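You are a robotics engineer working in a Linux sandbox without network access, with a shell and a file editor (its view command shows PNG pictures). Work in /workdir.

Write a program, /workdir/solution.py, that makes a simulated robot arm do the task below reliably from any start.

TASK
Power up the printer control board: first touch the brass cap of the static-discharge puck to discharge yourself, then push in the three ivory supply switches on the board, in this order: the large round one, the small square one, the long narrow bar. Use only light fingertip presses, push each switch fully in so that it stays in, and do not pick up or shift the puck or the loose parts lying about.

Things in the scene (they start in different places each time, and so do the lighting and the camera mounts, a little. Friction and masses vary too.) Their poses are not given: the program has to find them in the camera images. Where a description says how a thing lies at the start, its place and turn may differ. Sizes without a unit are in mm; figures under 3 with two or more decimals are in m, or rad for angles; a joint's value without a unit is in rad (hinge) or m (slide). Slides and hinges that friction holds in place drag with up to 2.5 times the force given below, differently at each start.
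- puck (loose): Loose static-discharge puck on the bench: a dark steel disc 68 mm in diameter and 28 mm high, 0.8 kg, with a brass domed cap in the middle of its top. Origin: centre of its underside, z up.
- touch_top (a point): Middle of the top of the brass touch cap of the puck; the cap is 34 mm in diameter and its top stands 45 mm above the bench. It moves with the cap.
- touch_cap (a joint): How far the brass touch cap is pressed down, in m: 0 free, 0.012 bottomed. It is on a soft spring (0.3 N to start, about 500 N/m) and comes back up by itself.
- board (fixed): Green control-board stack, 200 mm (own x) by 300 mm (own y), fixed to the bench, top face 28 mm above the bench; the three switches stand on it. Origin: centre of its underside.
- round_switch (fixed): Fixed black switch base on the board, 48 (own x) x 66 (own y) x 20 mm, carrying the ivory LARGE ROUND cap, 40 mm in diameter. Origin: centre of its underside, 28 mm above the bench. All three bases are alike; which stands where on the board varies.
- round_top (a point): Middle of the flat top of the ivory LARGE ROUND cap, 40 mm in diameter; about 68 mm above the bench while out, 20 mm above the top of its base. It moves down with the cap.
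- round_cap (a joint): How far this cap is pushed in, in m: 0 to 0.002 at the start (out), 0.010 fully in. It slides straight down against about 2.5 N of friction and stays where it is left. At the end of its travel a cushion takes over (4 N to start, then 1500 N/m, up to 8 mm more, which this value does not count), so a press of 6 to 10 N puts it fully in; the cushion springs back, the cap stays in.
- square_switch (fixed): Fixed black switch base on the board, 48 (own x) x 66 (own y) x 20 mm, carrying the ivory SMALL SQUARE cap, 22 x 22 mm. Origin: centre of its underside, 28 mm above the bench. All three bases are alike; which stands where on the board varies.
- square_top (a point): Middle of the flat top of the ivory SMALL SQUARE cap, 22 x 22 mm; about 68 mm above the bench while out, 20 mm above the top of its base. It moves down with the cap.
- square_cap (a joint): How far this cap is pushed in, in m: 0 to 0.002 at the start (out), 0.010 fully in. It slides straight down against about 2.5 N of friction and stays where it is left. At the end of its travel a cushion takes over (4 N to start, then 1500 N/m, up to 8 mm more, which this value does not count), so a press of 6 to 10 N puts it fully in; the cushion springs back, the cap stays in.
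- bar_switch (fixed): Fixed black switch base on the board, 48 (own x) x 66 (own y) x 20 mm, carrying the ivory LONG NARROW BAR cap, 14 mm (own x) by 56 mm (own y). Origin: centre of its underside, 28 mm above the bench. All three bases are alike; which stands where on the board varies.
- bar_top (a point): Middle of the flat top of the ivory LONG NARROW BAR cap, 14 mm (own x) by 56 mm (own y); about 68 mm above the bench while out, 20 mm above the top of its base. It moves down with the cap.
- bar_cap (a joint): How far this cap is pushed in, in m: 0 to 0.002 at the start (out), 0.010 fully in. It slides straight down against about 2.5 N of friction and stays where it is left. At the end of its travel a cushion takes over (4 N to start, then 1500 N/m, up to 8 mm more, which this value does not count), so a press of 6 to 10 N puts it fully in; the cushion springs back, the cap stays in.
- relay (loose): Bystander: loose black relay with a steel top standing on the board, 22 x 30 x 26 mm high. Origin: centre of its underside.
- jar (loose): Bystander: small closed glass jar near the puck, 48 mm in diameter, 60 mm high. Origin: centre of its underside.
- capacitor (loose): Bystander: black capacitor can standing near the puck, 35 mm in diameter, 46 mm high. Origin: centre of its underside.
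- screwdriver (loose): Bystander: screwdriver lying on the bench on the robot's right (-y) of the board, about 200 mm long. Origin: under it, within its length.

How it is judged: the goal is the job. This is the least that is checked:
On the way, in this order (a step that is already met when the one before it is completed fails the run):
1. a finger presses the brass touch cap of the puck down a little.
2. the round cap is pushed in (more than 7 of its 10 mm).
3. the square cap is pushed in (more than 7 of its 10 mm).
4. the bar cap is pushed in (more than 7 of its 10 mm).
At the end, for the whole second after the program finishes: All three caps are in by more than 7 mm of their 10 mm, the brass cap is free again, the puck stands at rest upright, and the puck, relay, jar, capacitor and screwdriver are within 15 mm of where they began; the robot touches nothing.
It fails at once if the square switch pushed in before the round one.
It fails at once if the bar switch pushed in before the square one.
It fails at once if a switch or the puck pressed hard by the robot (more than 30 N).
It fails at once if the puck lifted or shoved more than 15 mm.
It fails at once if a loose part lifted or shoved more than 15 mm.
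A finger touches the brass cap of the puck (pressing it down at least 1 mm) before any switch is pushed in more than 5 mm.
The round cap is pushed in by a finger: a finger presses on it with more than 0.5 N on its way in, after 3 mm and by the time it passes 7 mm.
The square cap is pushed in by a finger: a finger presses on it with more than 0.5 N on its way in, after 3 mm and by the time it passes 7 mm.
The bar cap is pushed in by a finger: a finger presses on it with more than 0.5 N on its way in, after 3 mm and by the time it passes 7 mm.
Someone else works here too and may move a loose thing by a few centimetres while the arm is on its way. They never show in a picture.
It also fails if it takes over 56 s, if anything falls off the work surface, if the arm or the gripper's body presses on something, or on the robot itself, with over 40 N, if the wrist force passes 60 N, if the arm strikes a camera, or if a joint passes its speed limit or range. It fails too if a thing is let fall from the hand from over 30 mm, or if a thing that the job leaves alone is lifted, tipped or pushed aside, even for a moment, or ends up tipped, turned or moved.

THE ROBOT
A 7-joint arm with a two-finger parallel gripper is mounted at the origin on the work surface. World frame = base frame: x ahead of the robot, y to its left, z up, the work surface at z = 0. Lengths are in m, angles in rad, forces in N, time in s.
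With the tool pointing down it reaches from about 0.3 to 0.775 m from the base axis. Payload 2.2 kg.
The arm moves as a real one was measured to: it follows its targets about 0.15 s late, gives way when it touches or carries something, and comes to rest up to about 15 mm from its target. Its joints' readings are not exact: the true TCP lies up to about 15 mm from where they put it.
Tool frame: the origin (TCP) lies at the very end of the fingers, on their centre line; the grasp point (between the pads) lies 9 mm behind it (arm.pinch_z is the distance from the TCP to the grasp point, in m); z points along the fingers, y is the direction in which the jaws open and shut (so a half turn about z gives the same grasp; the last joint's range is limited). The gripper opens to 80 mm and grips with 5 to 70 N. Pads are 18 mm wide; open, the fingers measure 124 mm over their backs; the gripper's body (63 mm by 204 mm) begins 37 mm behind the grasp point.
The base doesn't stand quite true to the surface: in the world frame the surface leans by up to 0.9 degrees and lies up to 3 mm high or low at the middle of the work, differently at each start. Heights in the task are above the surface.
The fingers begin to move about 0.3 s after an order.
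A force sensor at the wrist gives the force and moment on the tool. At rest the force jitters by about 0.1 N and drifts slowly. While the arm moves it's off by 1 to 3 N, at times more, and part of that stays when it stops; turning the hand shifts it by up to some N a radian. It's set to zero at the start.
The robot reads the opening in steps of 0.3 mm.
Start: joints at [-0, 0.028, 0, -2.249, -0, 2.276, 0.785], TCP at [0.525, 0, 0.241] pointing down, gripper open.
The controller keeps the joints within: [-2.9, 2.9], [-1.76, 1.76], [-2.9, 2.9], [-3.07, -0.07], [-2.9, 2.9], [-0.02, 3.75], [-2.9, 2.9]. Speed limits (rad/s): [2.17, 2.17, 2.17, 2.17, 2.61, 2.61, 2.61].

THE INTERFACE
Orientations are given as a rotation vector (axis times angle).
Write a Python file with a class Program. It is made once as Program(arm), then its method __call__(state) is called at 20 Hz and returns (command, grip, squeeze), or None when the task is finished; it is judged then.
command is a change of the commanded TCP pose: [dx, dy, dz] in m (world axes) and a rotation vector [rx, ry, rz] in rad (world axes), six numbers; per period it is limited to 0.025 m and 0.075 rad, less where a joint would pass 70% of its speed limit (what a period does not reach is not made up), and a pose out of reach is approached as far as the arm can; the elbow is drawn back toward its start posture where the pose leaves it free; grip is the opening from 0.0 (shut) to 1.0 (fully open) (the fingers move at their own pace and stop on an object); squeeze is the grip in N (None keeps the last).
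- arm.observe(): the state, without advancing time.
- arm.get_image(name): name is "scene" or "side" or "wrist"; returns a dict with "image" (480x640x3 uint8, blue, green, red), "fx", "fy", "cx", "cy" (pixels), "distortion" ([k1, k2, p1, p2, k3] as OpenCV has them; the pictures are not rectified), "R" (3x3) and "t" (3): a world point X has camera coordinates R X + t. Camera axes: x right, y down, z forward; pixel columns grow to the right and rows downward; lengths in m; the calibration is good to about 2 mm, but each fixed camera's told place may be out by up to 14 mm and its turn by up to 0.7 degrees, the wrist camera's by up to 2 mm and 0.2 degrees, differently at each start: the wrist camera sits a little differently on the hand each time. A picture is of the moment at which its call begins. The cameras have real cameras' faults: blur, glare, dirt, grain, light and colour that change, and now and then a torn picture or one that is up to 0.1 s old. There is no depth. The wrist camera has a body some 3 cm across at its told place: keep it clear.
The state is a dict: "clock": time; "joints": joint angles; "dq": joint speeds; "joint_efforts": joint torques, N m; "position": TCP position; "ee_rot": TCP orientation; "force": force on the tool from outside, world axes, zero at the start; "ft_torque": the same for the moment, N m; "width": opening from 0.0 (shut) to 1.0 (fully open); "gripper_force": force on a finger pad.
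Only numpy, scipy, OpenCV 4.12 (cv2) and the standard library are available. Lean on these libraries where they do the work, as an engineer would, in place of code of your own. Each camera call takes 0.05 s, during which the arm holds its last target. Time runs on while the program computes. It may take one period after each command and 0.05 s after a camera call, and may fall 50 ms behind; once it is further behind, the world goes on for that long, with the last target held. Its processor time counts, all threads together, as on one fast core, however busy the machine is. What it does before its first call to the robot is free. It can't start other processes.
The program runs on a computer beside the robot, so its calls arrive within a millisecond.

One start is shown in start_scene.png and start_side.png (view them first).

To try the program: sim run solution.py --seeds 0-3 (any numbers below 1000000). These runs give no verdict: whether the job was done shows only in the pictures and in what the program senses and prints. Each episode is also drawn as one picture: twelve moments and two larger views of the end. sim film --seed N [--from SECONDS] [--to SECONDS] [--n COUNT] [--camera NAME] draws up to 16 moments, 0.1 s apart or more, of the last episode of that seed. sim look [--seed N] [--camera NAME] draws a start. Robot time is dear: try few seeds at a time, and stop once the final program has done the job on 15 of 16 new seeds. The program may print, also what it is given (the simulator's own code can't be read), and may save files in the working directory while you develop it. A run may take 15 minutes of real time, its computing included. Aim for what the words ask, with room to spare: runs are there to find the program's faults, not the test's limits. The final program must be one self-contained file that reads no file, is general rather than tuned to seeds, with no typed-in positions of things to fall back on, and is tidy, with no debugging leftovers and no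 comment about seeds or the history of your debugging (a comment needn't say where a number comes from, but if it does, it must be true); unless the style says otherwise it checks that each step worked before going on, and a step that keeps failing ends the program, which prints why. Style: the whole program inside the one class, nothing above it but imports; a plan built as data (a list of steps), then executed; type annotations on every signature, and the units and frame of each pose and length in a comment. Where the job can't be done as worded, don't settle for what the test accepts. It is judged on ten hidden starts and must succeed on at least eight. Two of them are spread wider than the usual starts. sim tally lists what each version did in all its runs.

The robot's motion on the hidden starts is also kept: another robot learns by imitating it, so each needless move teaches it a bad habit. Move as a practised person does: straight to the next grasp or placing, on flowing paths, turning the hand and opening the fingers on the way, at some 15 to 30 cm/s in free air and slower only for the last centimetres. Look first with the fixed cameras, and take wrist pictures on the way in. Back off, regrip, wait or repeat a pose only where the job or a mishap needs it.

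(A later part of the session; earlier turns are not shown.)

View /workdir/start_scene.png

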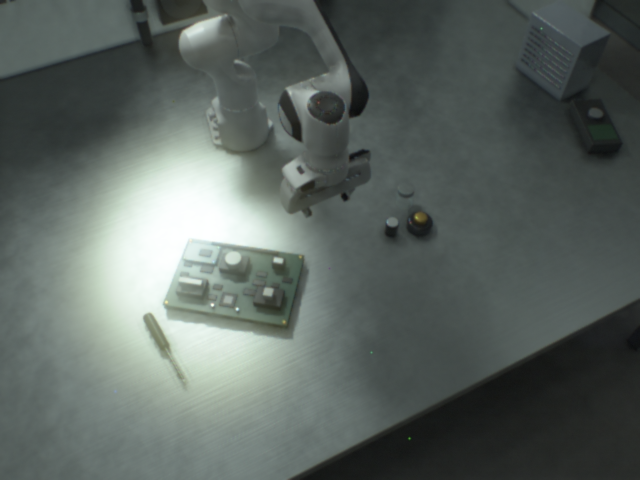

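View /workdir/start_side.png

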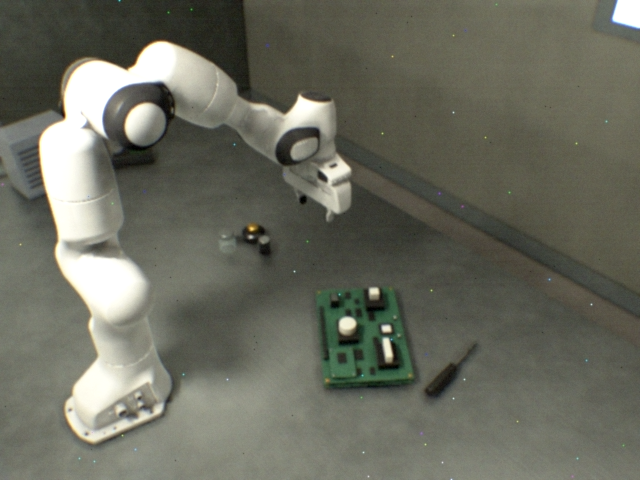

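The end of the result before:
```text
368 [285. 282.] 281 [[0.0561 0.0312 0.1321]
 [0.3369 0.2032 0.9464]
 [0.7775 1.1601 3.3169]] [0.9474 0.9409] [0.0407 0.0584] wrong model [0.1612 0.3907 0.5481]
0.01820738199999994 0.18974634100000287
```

```bash
cd /workdir; sim run solution.py --seeds 2000-2007
```

```text
seed 2000: ran (14.47 s, 0.12 s of it while the program computed)
  peaks (forces smoothed over 0.04 s; joint_speed as a share of its limit): {'wrist_N': 9.2, 'joint_speed': 0.36}
  printed:
    brass: pressed, 3.1 mm of fingertip travel
    round: pressed, 11.7 mm of fingertip travel
    square: pressed, 11.9 mm of fingertip travel
    bar: pressed, 12.3 mm of fingertip travel
seed 2001: ran (15.52 s, 0.12 s of it while the program computed)
  peaks (forces smoothed over 0.04 s; joint_speed as a share of its limit): {'wrist_N': 9.59, 'joint_speed': 0.54}
  printed:
    brass: pressed, 4.3 mm of fingertip travel
    round: pressed, 13.0 mm of fingertip travel
    square: pressed, 12.5 mm of fingertip travel
    bar: pressed, 12.9 mm of fingertip travel
seed 2002: ran (15.93 s, 0.13 s of it while the program computed)
  peaks (forces smoothed over 0.04 s; joint_speed as a share of its limit): {'wrist_N': 9.18, 'joint_speed': 0.42}
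  printed:
    brass: pressed, 3.7 mm of fingertip travel
    round: pressed, 13.3 mm of fingertip travel
    square: pressed, 12.9 mm of fingertip travel
    bar: pressed, 12.7 mm of fingertip travel
seed 2003: ran (14.37 s, 0.12 s of it while the program computed)
  peaks (forces smoothed over 0.04 s; joint_speed as a share of its limit): {'wrist_N': 9.28, 'joint_speed': 0.45}
  printed:
    brass: pressed, 2.7 mm of fingertip travel
    round: pressed, 12.3 mm of fingertip travel
    square: pressed, 13.6 mm of fingertip travel
    bar: pressed, 12.4 mm of fingertip travel
seed 2004: ran (14.41 s, 0.11 s of it while the program computed)
  peaks (forces smoothed over 0.04 s; joint_speed as a share of its limit): {'wrist_N': 9.68, 'joint_speed': 0.36}
  printed:
    brass: pressed, 3.9 mm of fingertip travel
    round: pressed, 13.3 mm of fingertip travel
    square: pressed, 12.9 mm of fingertip travel
    bar: pressed, 11.9 mm of fingertip travel
seed 2005: ran (14.61 s, 0.11 s of it while the program computed)
  peaks (forces smoothed over 0.04 s; joint_speed as a share of its limit): {'wrist_N': 8.98, 'joint_speed': 0.36}
  printed:
    brass: pressed, 3.3 mm of fingertip travel
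    round: pressed, 14.0 mm of fingertip travel
    square: pressed, 13.6 mm of fingertip travel
    bar: pressed, 13.2 mm of fingertip travel
seed 2006: ran (15.9 s, 0.1 s of it while the program computed)
  peaks (forces smoothed over 0.04 s; joint_speed as a share of its limit): {'wrist_N': 9.29, 'joint_speed': 0.44}
  printed:
    brass: pressed, 4.4 mm of fingertip travel
    round: pressed, 13.7 mm of fingertip travel
    square: pressed, 12.9 mm of fingertip travel
    bar: pressed, 12.8 mm of fingertip travel
seed 2007: ran (14.81 s, 0.16 s of it while the program computed)
  peaks (forces smoothed over 0.04 s; joint_speed as a share of its limit): {'wrist_N': 9.31, 'joint_speed': 0.39}
  printed:
    brass: pressed, 4.2 mm of fingertip travel
    round: pressed, 14.3 mm of fingertip travel
    square: pressed, 13.3 mm of fingertip travel
    bar: pressed, 12.1 mm of fingertip travel
seed 2000 drawn, picture: /workdir/pics/film_38_2000.png
seed 2001 drawn, picture: /workdir/pics/film_38_2001.png
seed 2002 drawn, picture: /workdir/pics/film_38_2002.png
seed 2003 drawn, picture: /workdir/pics/film_38_2003.png
seed 2004 drawn, picture: /workdir/pics/film_38_2004.png
seed 2005 drawn, picture: /workdir/pics/film_38_2005.png
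seed 2006 drawn, picture: /workdir/pics/film_38_2006.png
seed 2007 drawn, picture: /workdir/pics/film_38_2007.png
8 run
```

```bash
cd /workdir; sim run solution.py --seeds 2008-2015 | grep -v drawn; cat > ends.py <<'E'
import cv2,glob,numpy as np
for k in range(2):
    T=[]
    for s in range(2000+8*k,2008+8*k):
        im=cv2.imread(glob.glob(f'pics/film_*_{s}.png')[0])
        a,b=im[0:225,0:300],im[450:675,900:1200]
        z=lambda x:cv2.resize(x[50:190,60:250],(305,225),interpolation=cv2.INTER_CUBIC)
        t=np.hstack([np.vstack([z(a),z(b)]),cv2.resize(im[675+130:675+380,600+190:600+500],(558,450),interpolation=cv2.INTER_CUBIC)]); cv2.putText(t,str(s),(310,20),0,.7,(0,255,255),2); T.append(t)
    cv2.imwrite(f'm{k}.png',np.vstack([np.hstack(T[i:i+2]) for i in range(0,8,2)]))
E
python3 ends.py
```

View /workdir/m0.png

View /workdir/m1.png

```text
seed 2008: ran (14.22 s, 0.12 s of it while the program computed)
  peaks (forces smoothed over 0.04 s; joint_speed as a share of its limit): {'wrist_N': 9.7, 'joint_speed': 0.37}
  printed:
    brass: pressed, 4.1 mm of fingertip travel
    round: pressed, 12.5 mm of fingertip travel
    square: pressed, 13.0 mm of fingertip travel
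    bar: pressed, 12.3 mm of fingertip travel
seed 2009: ran (16.32 s, 0.12 s of it while the program computed)
  peaks (forces smoothed over 0.04 s; joint_speed as a share of its limit): {'wrist_N': 9.73, 'joint_speed': 0.36}
  printed:
    brass: pressed, 3.8 mm of fingertip travel
    round: pressed, 12.9 mm of fingertip travel
    square: pressed, 13.0 mm of fingertip travel
    bar: pressed, 13.4 mm of fingertip travel
seed 2010: ran (15.71 s, 0.11 s of it while the program computed)
  peaks (forces smoothed over 0.04 s; joint_speed as a share of its limit): {'wrist_N': 8.74, 'joint_speed': 0.4}
  printed:
    brass: pressed, 3.5 mm of fingertip travel
    round: pressed, 12.3 mm of fingertip travel
    square: pressed, 13.5 mm of fingertip travel
    bar: pressed, 14.4 mm of fingertip travel
seed 2011: ran (16.46 s, 0.11 s of it while the program computed)
  peaks (forces smoothed over 0.04 s; joint_speed as a share of its limit): {'wrist_N': 9.7, 'joint_speed': 0.44}
  printed:
    brass: pressed, 3.7 mm of fingertip travel
    round: pressed, 13.4 mm of fingertip travel
    square: pressed, 12.9 mm of fingertip travel
    bar: pressed, 12.4 mm of fingertip travel
seed 2012: ran (14.67 s, 0.12 s of it while the program computed)
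  peaks (forces smoothed over 0.04 s; joint_speed as a share of its limit): {'wrist_N': 9.77, 'joint_speed': 0.41}
  printed:
    brass: pressed, 4.1 mm of fingertip travel
    round: pressed, 13.0 mm of fingertip travel
    square: pressed, 14.6 mm of fingertip travel
    bar: pressed, 13.9 mm of fingertip travel
seed 2013: ran (14.27 s, 0.12 s of it while the program computed)
  peaks (forces smoothed over 0.04 s; joint_speed as a share of its limit): {'wrist_N': 9.37, 'joint_speed': 0.48}
  printed:
    brass: pressed, 4.3 mm of fingertip travel
    round: pressed, 12.7 mm of fingertip travel
    square: pressed, 12.4 mm of fingertip travel
    bar: pressed, 12.0 mm of fingertip travel
seed 2014: ran (14.57 s, 0.12 s of it while the program computed)
  peaks (forces smoothed over 0.04 s; joint_speed as a share of its limit): {'wrist_N': 9.43, 'joint_speed': 0.34}
  printed:
    brass: pressed, 3.3 mm of fingertip travel
    round: pressed, 12.7 mm of fingertip travel
    square: pressed, 12.7 mm of fingertip travel
    bar: pressed, 12.7 mm of fingertip travel
seed 2015: ran (15.2 s, 0.1 s of it while the program computed)
  peaks (forces smoothed over 0.04 s; joint_speed as a share of its limit): {'wrist_N': 9.98, 'joint_speed': 0.45}
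  printed:
    brass: pressed, 5.4 mm of fingertip travel
    round: pressed, 11.8 mm of fingertip travel
    square: pressed, 13.1 mm of fingertip travel
    bar: pressed, 13.3 mm of fingertip travel
8 run
```

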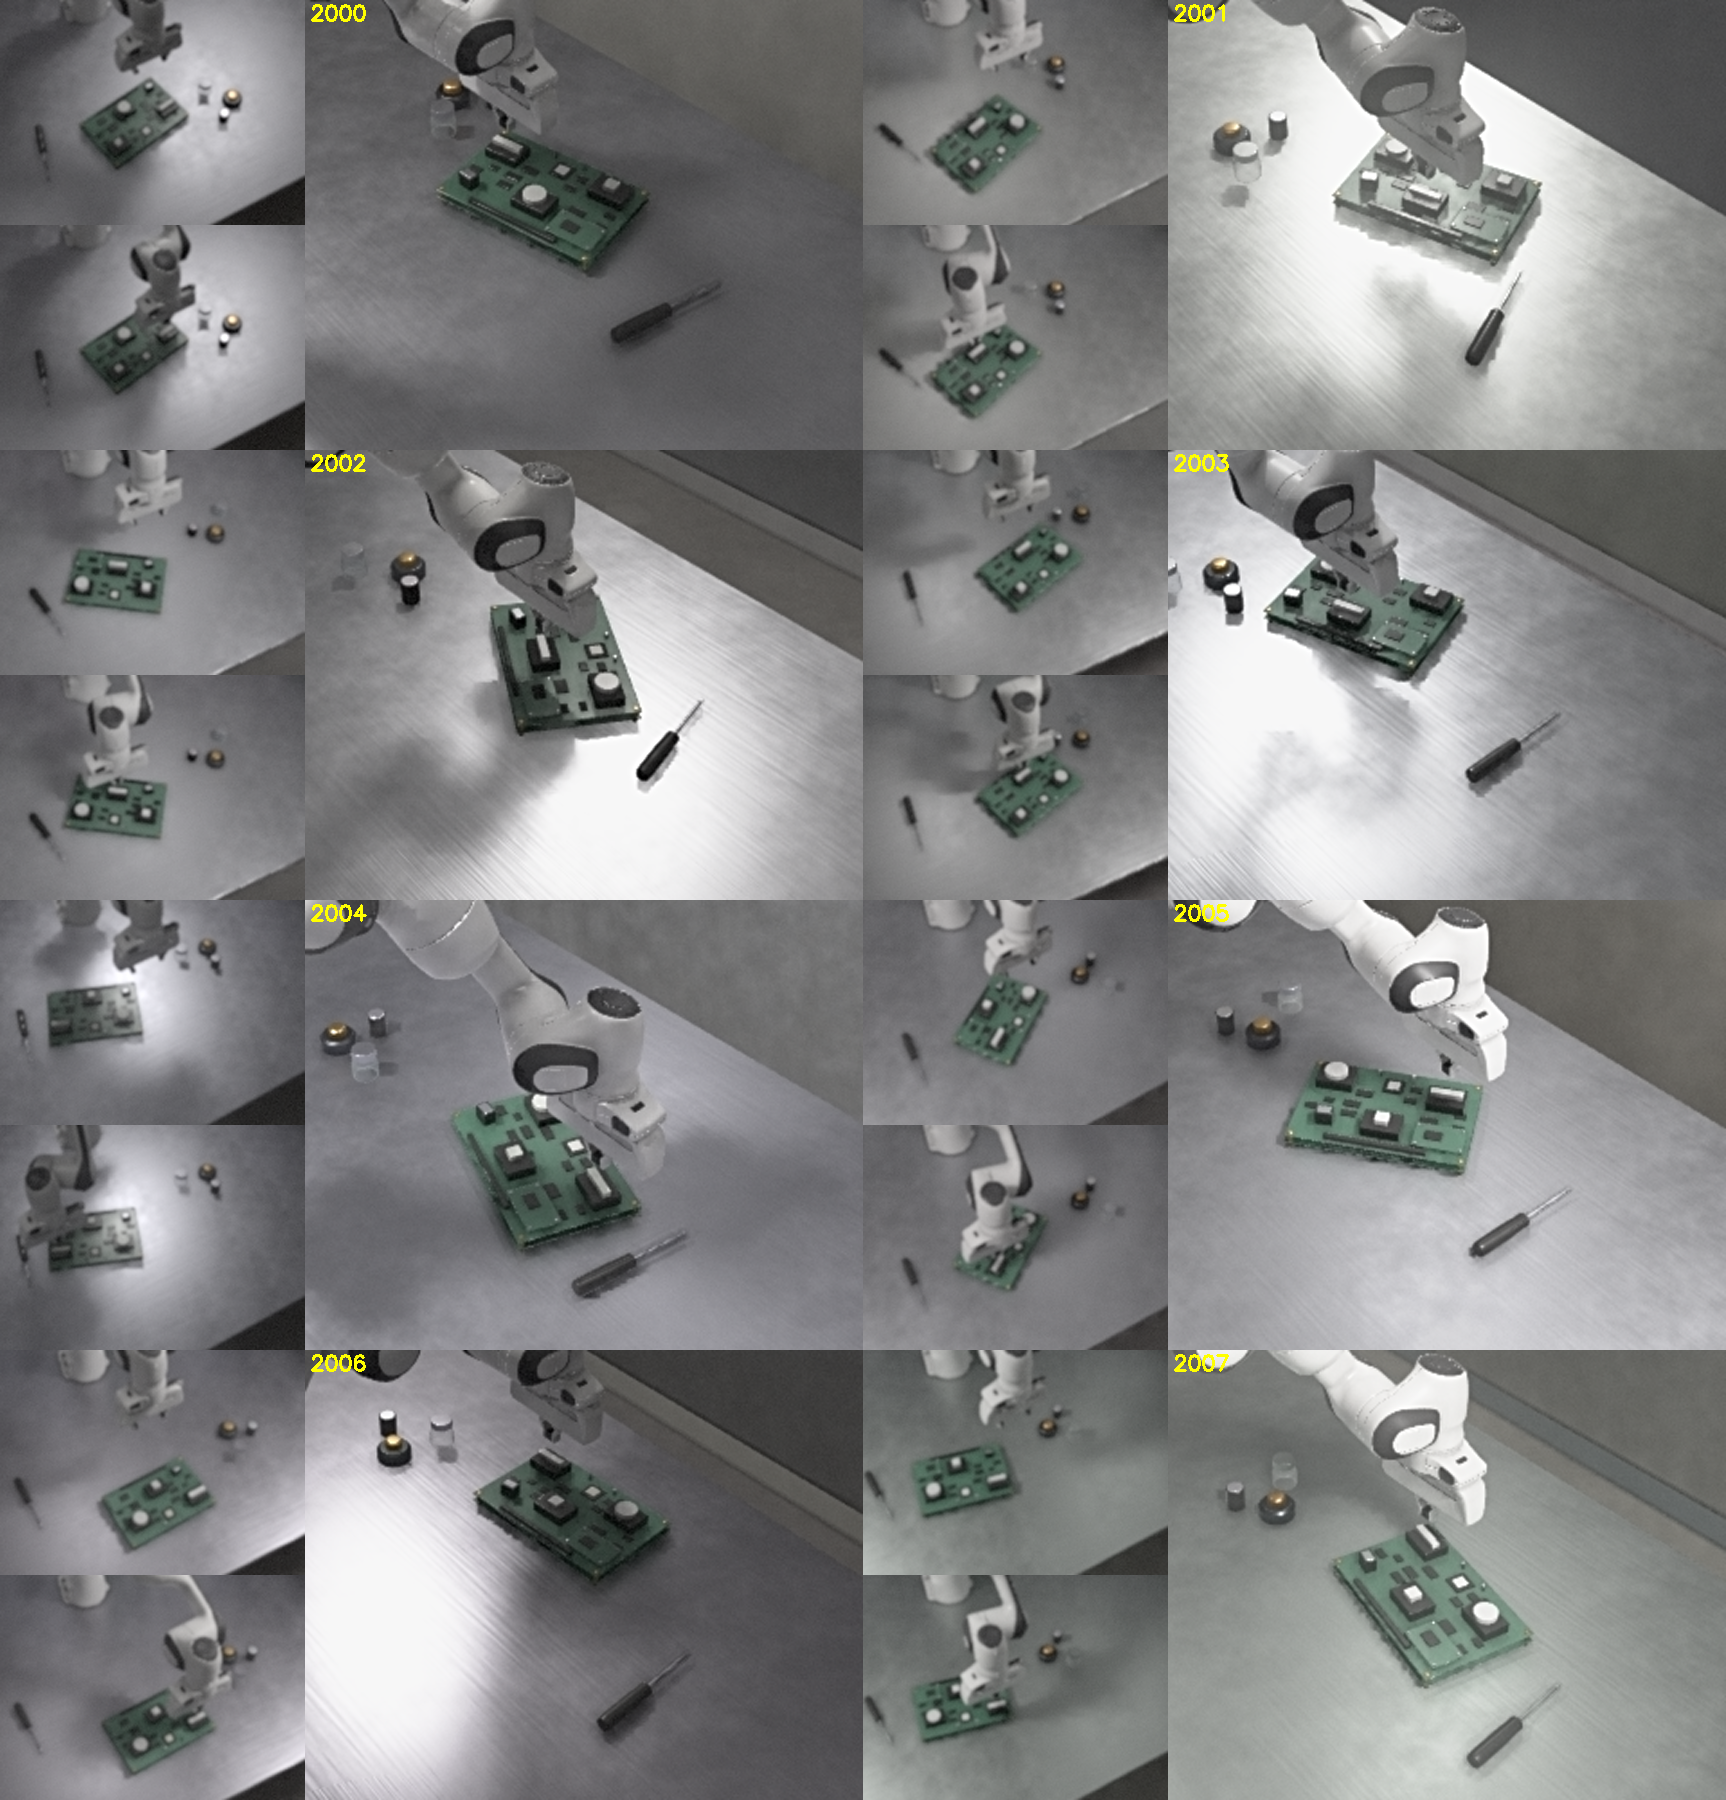

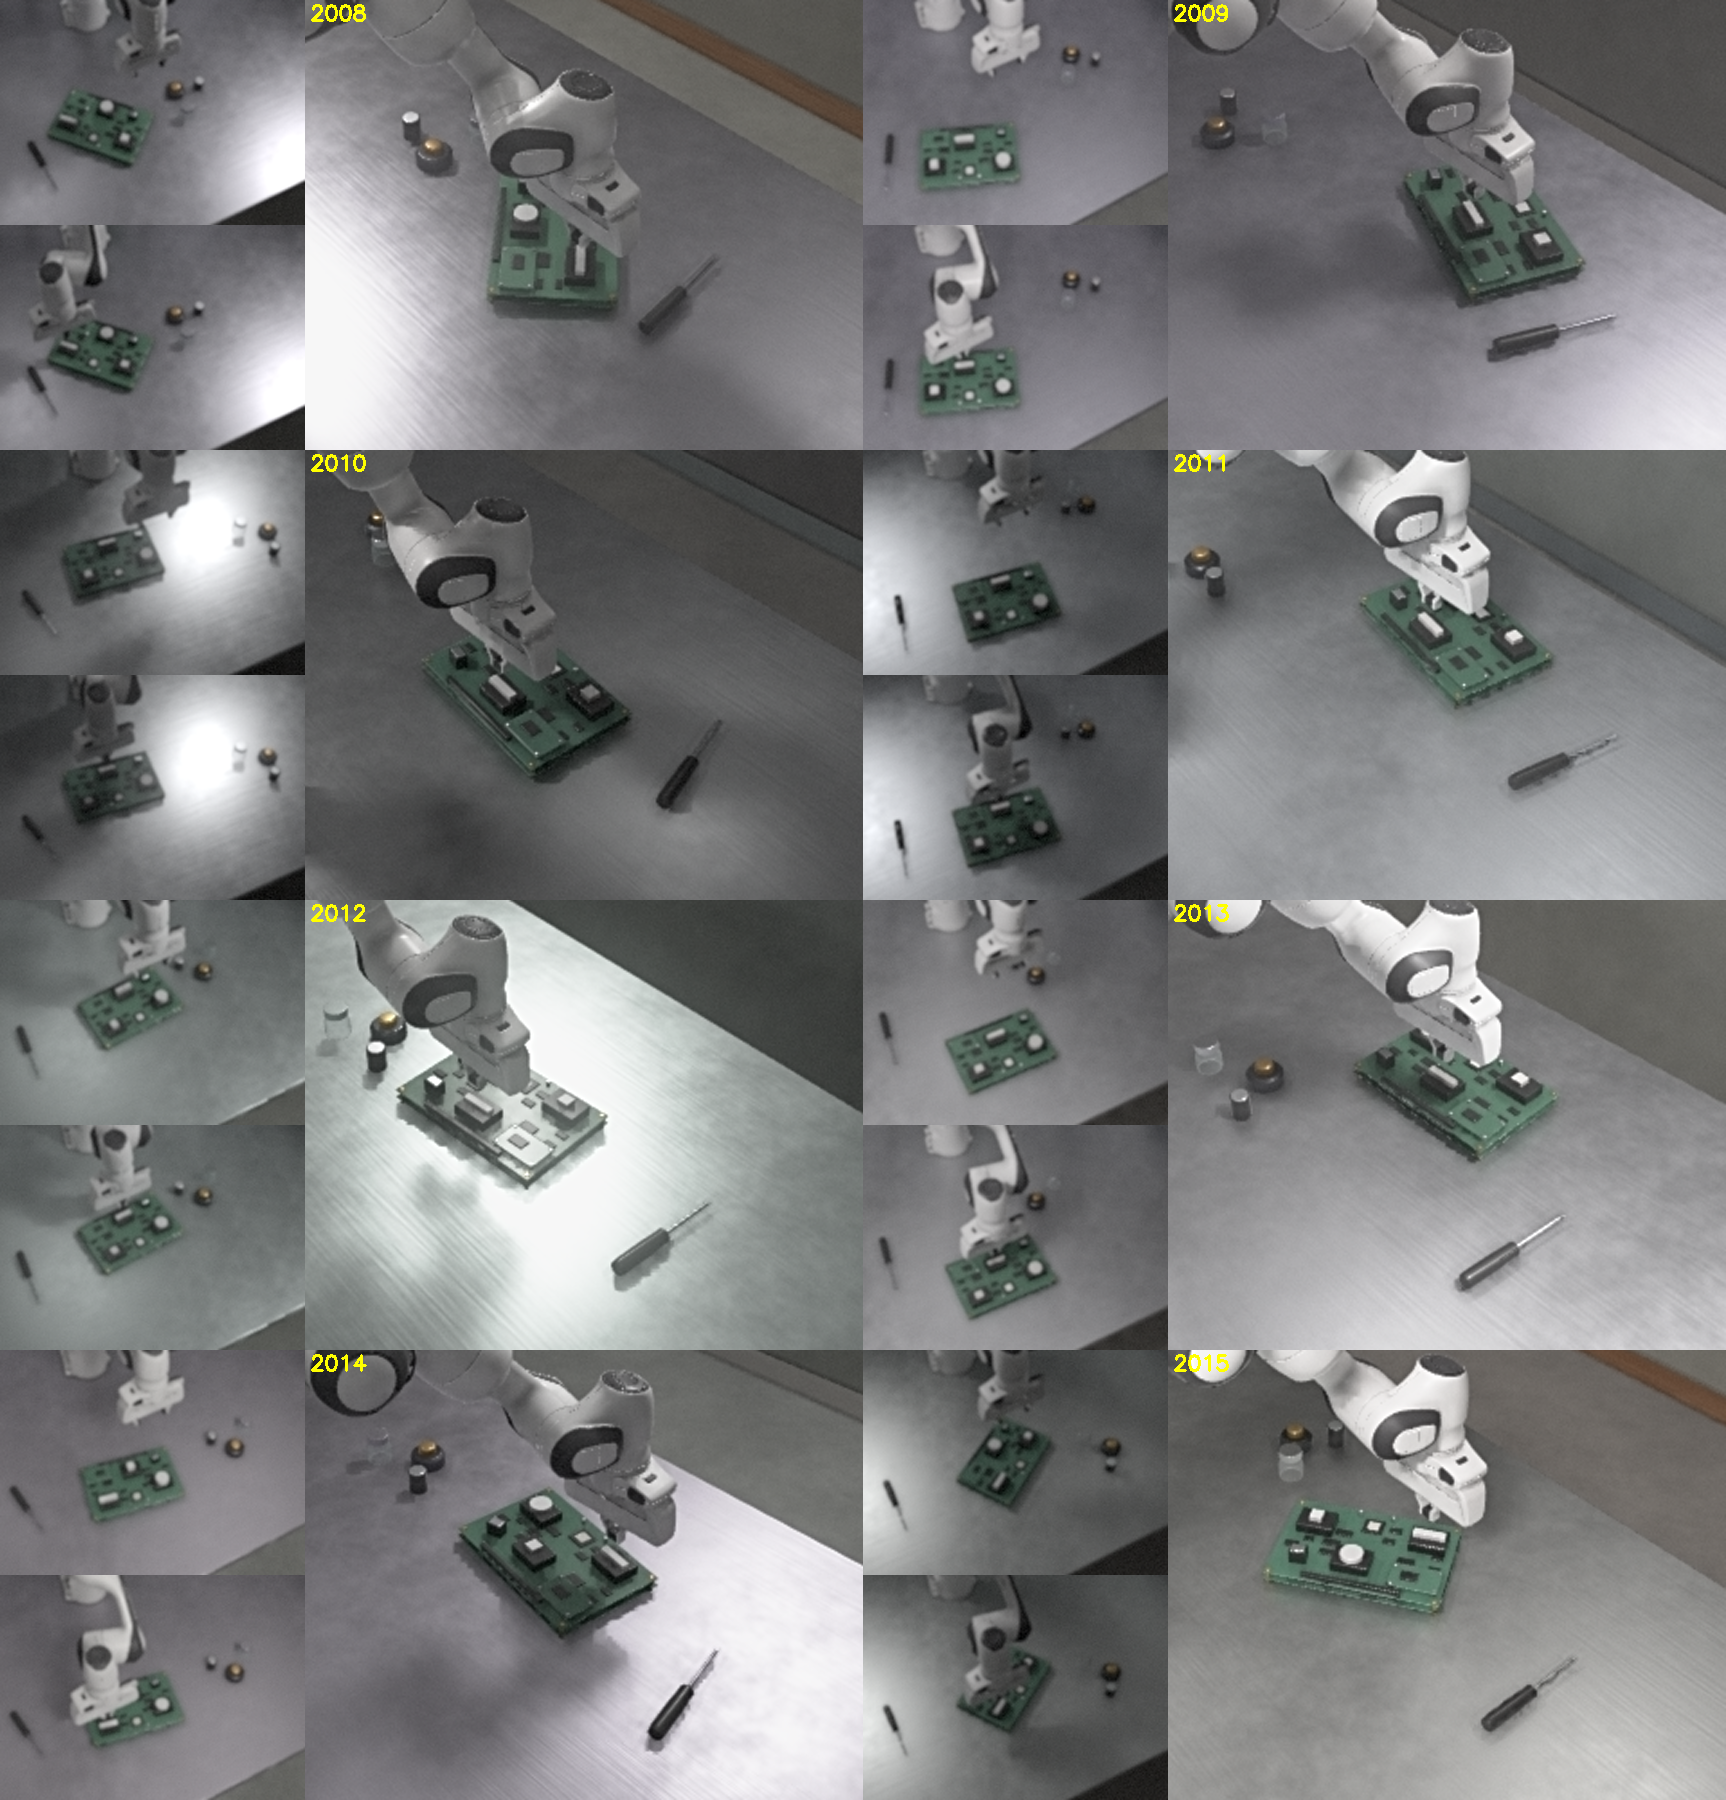

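```bash
cd /workdir; sim tally | tail -20; grep -niE "seed|debug|open\(|pickle" solution.py; head -9 solution.py
```

```text
version 1, cap.py: 12 runs, on seeds 0-11; peak wrist force 0 N, highest fall 0 mm, largest shift of a thing to be left alone 0 mm
version 2, probe.py: 3 runs, on seeds 0-2; peak wrist force 4 N, highest fall 0 mm, largest shift of a thing to be left alone 0 mm
version 3, dev.py: 2 runs, on seeds 0-1; peak wrist force 19 N, highest fall 0 mm, largest shift of a thing to be left alone 25 mm
version 4, dev.py: 9 runs, on seeds 1-9; peak wrist force 11 N, highest fall 0 mm, largest shift of a thing to be left alone 1 mm
version 5, dev2.py: 3 runs, on seeds 10-12; peak wrist force 11 N, highest fall 0 mm, largest shift of a thing to be left alone 3 mm
version 6, dev2.py: 1 runs, on seeds 12; peak wrist force 10 N, highest fall 0 mm, largest shift of a thing to be left alone 2 mm
version 7, solution.py as it stands: 16 runs, on seeds 2000-2015; peak wrist force 10 N, highest fall 0 mm, largest shift of a thing to be left alone 2 mm
import itertools
from typing import Any, Generator, Optional

import cv2
import numpy as np
from scipy.optimize import least_squares


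class Program:
```

```bash
cd /workdir; python3 - <<'E'
import cv2,numpy as np
R=[]
for s in (0,1):
    im=cv2.imread(f'pics/film_17_{s}.png')
    T=[cv2.resize(im[225*(i//4)+60:225*(i//4)+150,300*(i%4)+140:300*(i%4)+230],(300,300),interpolation=cv2.INTER_CUBIC) for i in range(12)]
    R+=[np.hstack(T[:6]),np.hstack(T[6:])]
cv2.imwrite('m0.png',np.vstack(R))
E
```

View /workdir/m0.png

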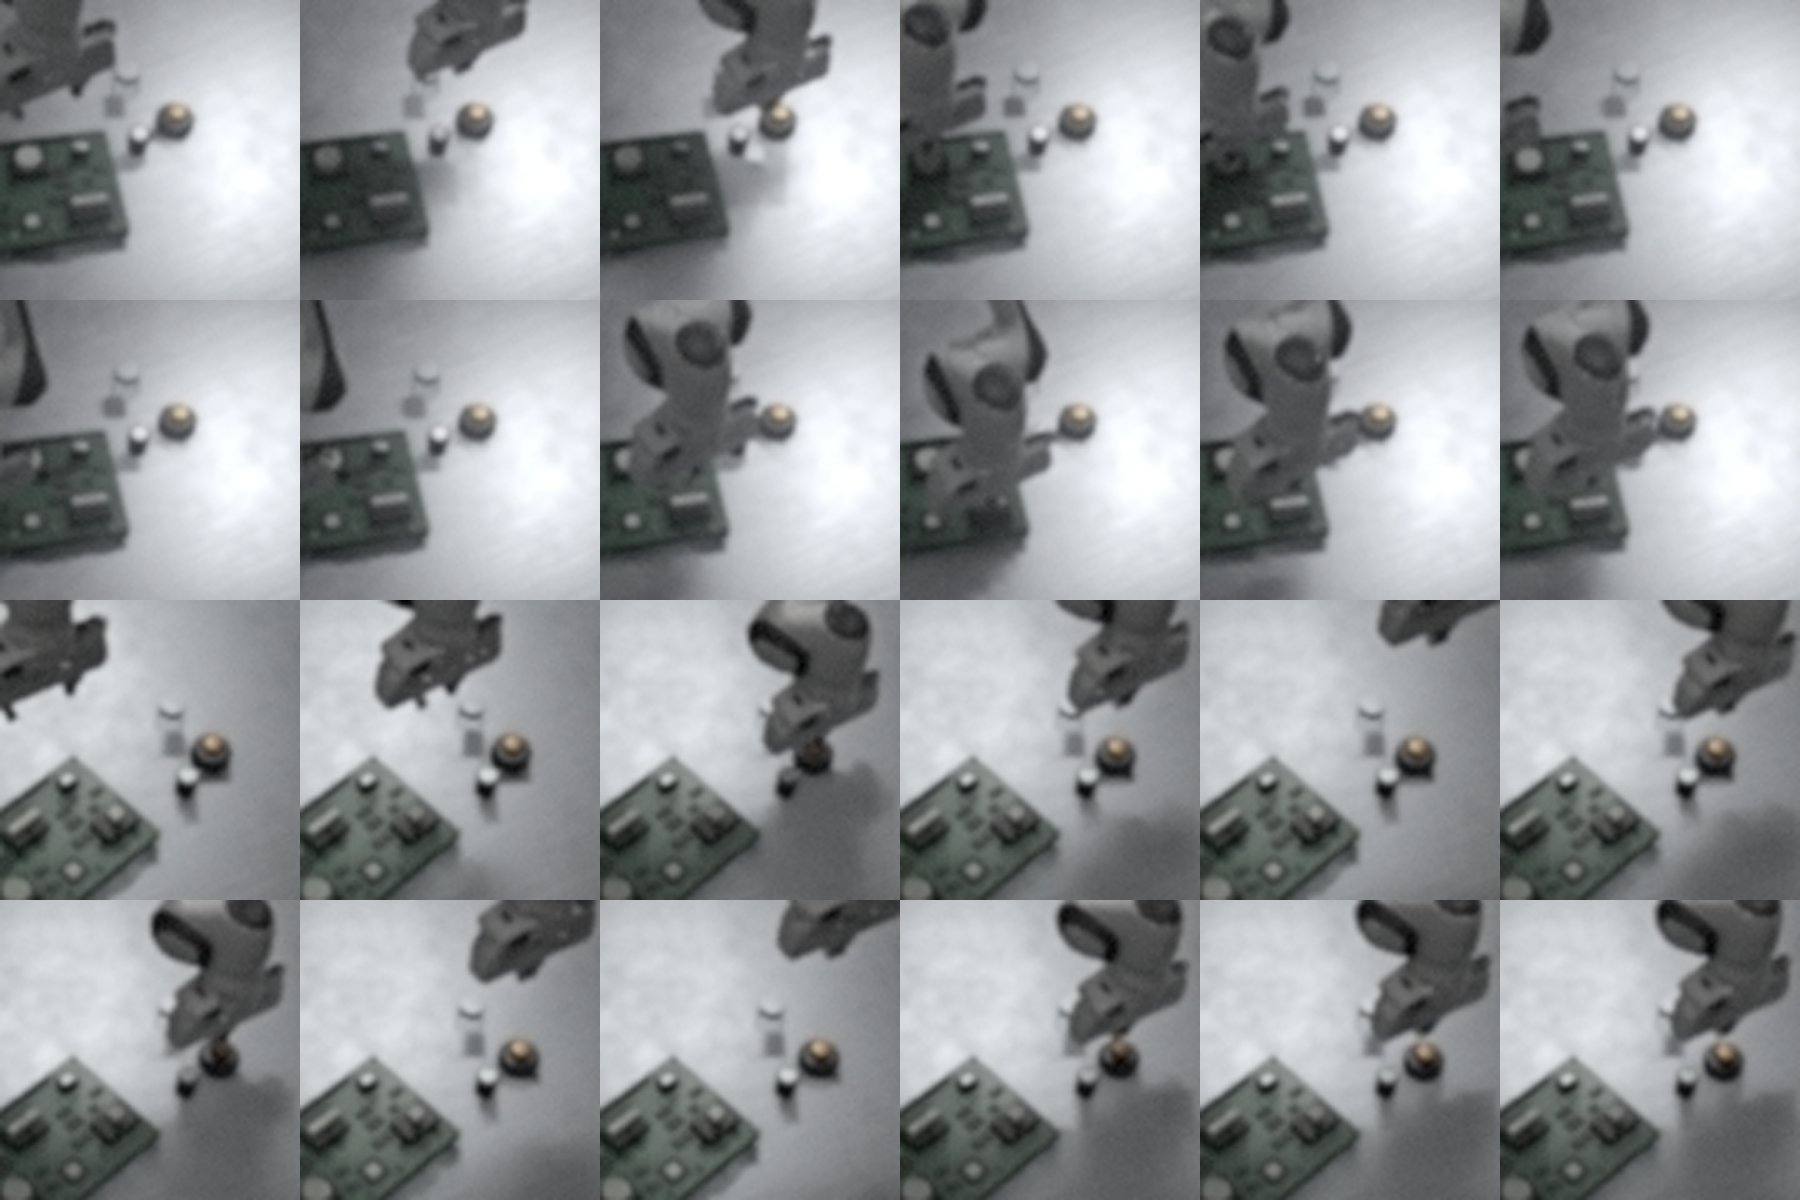

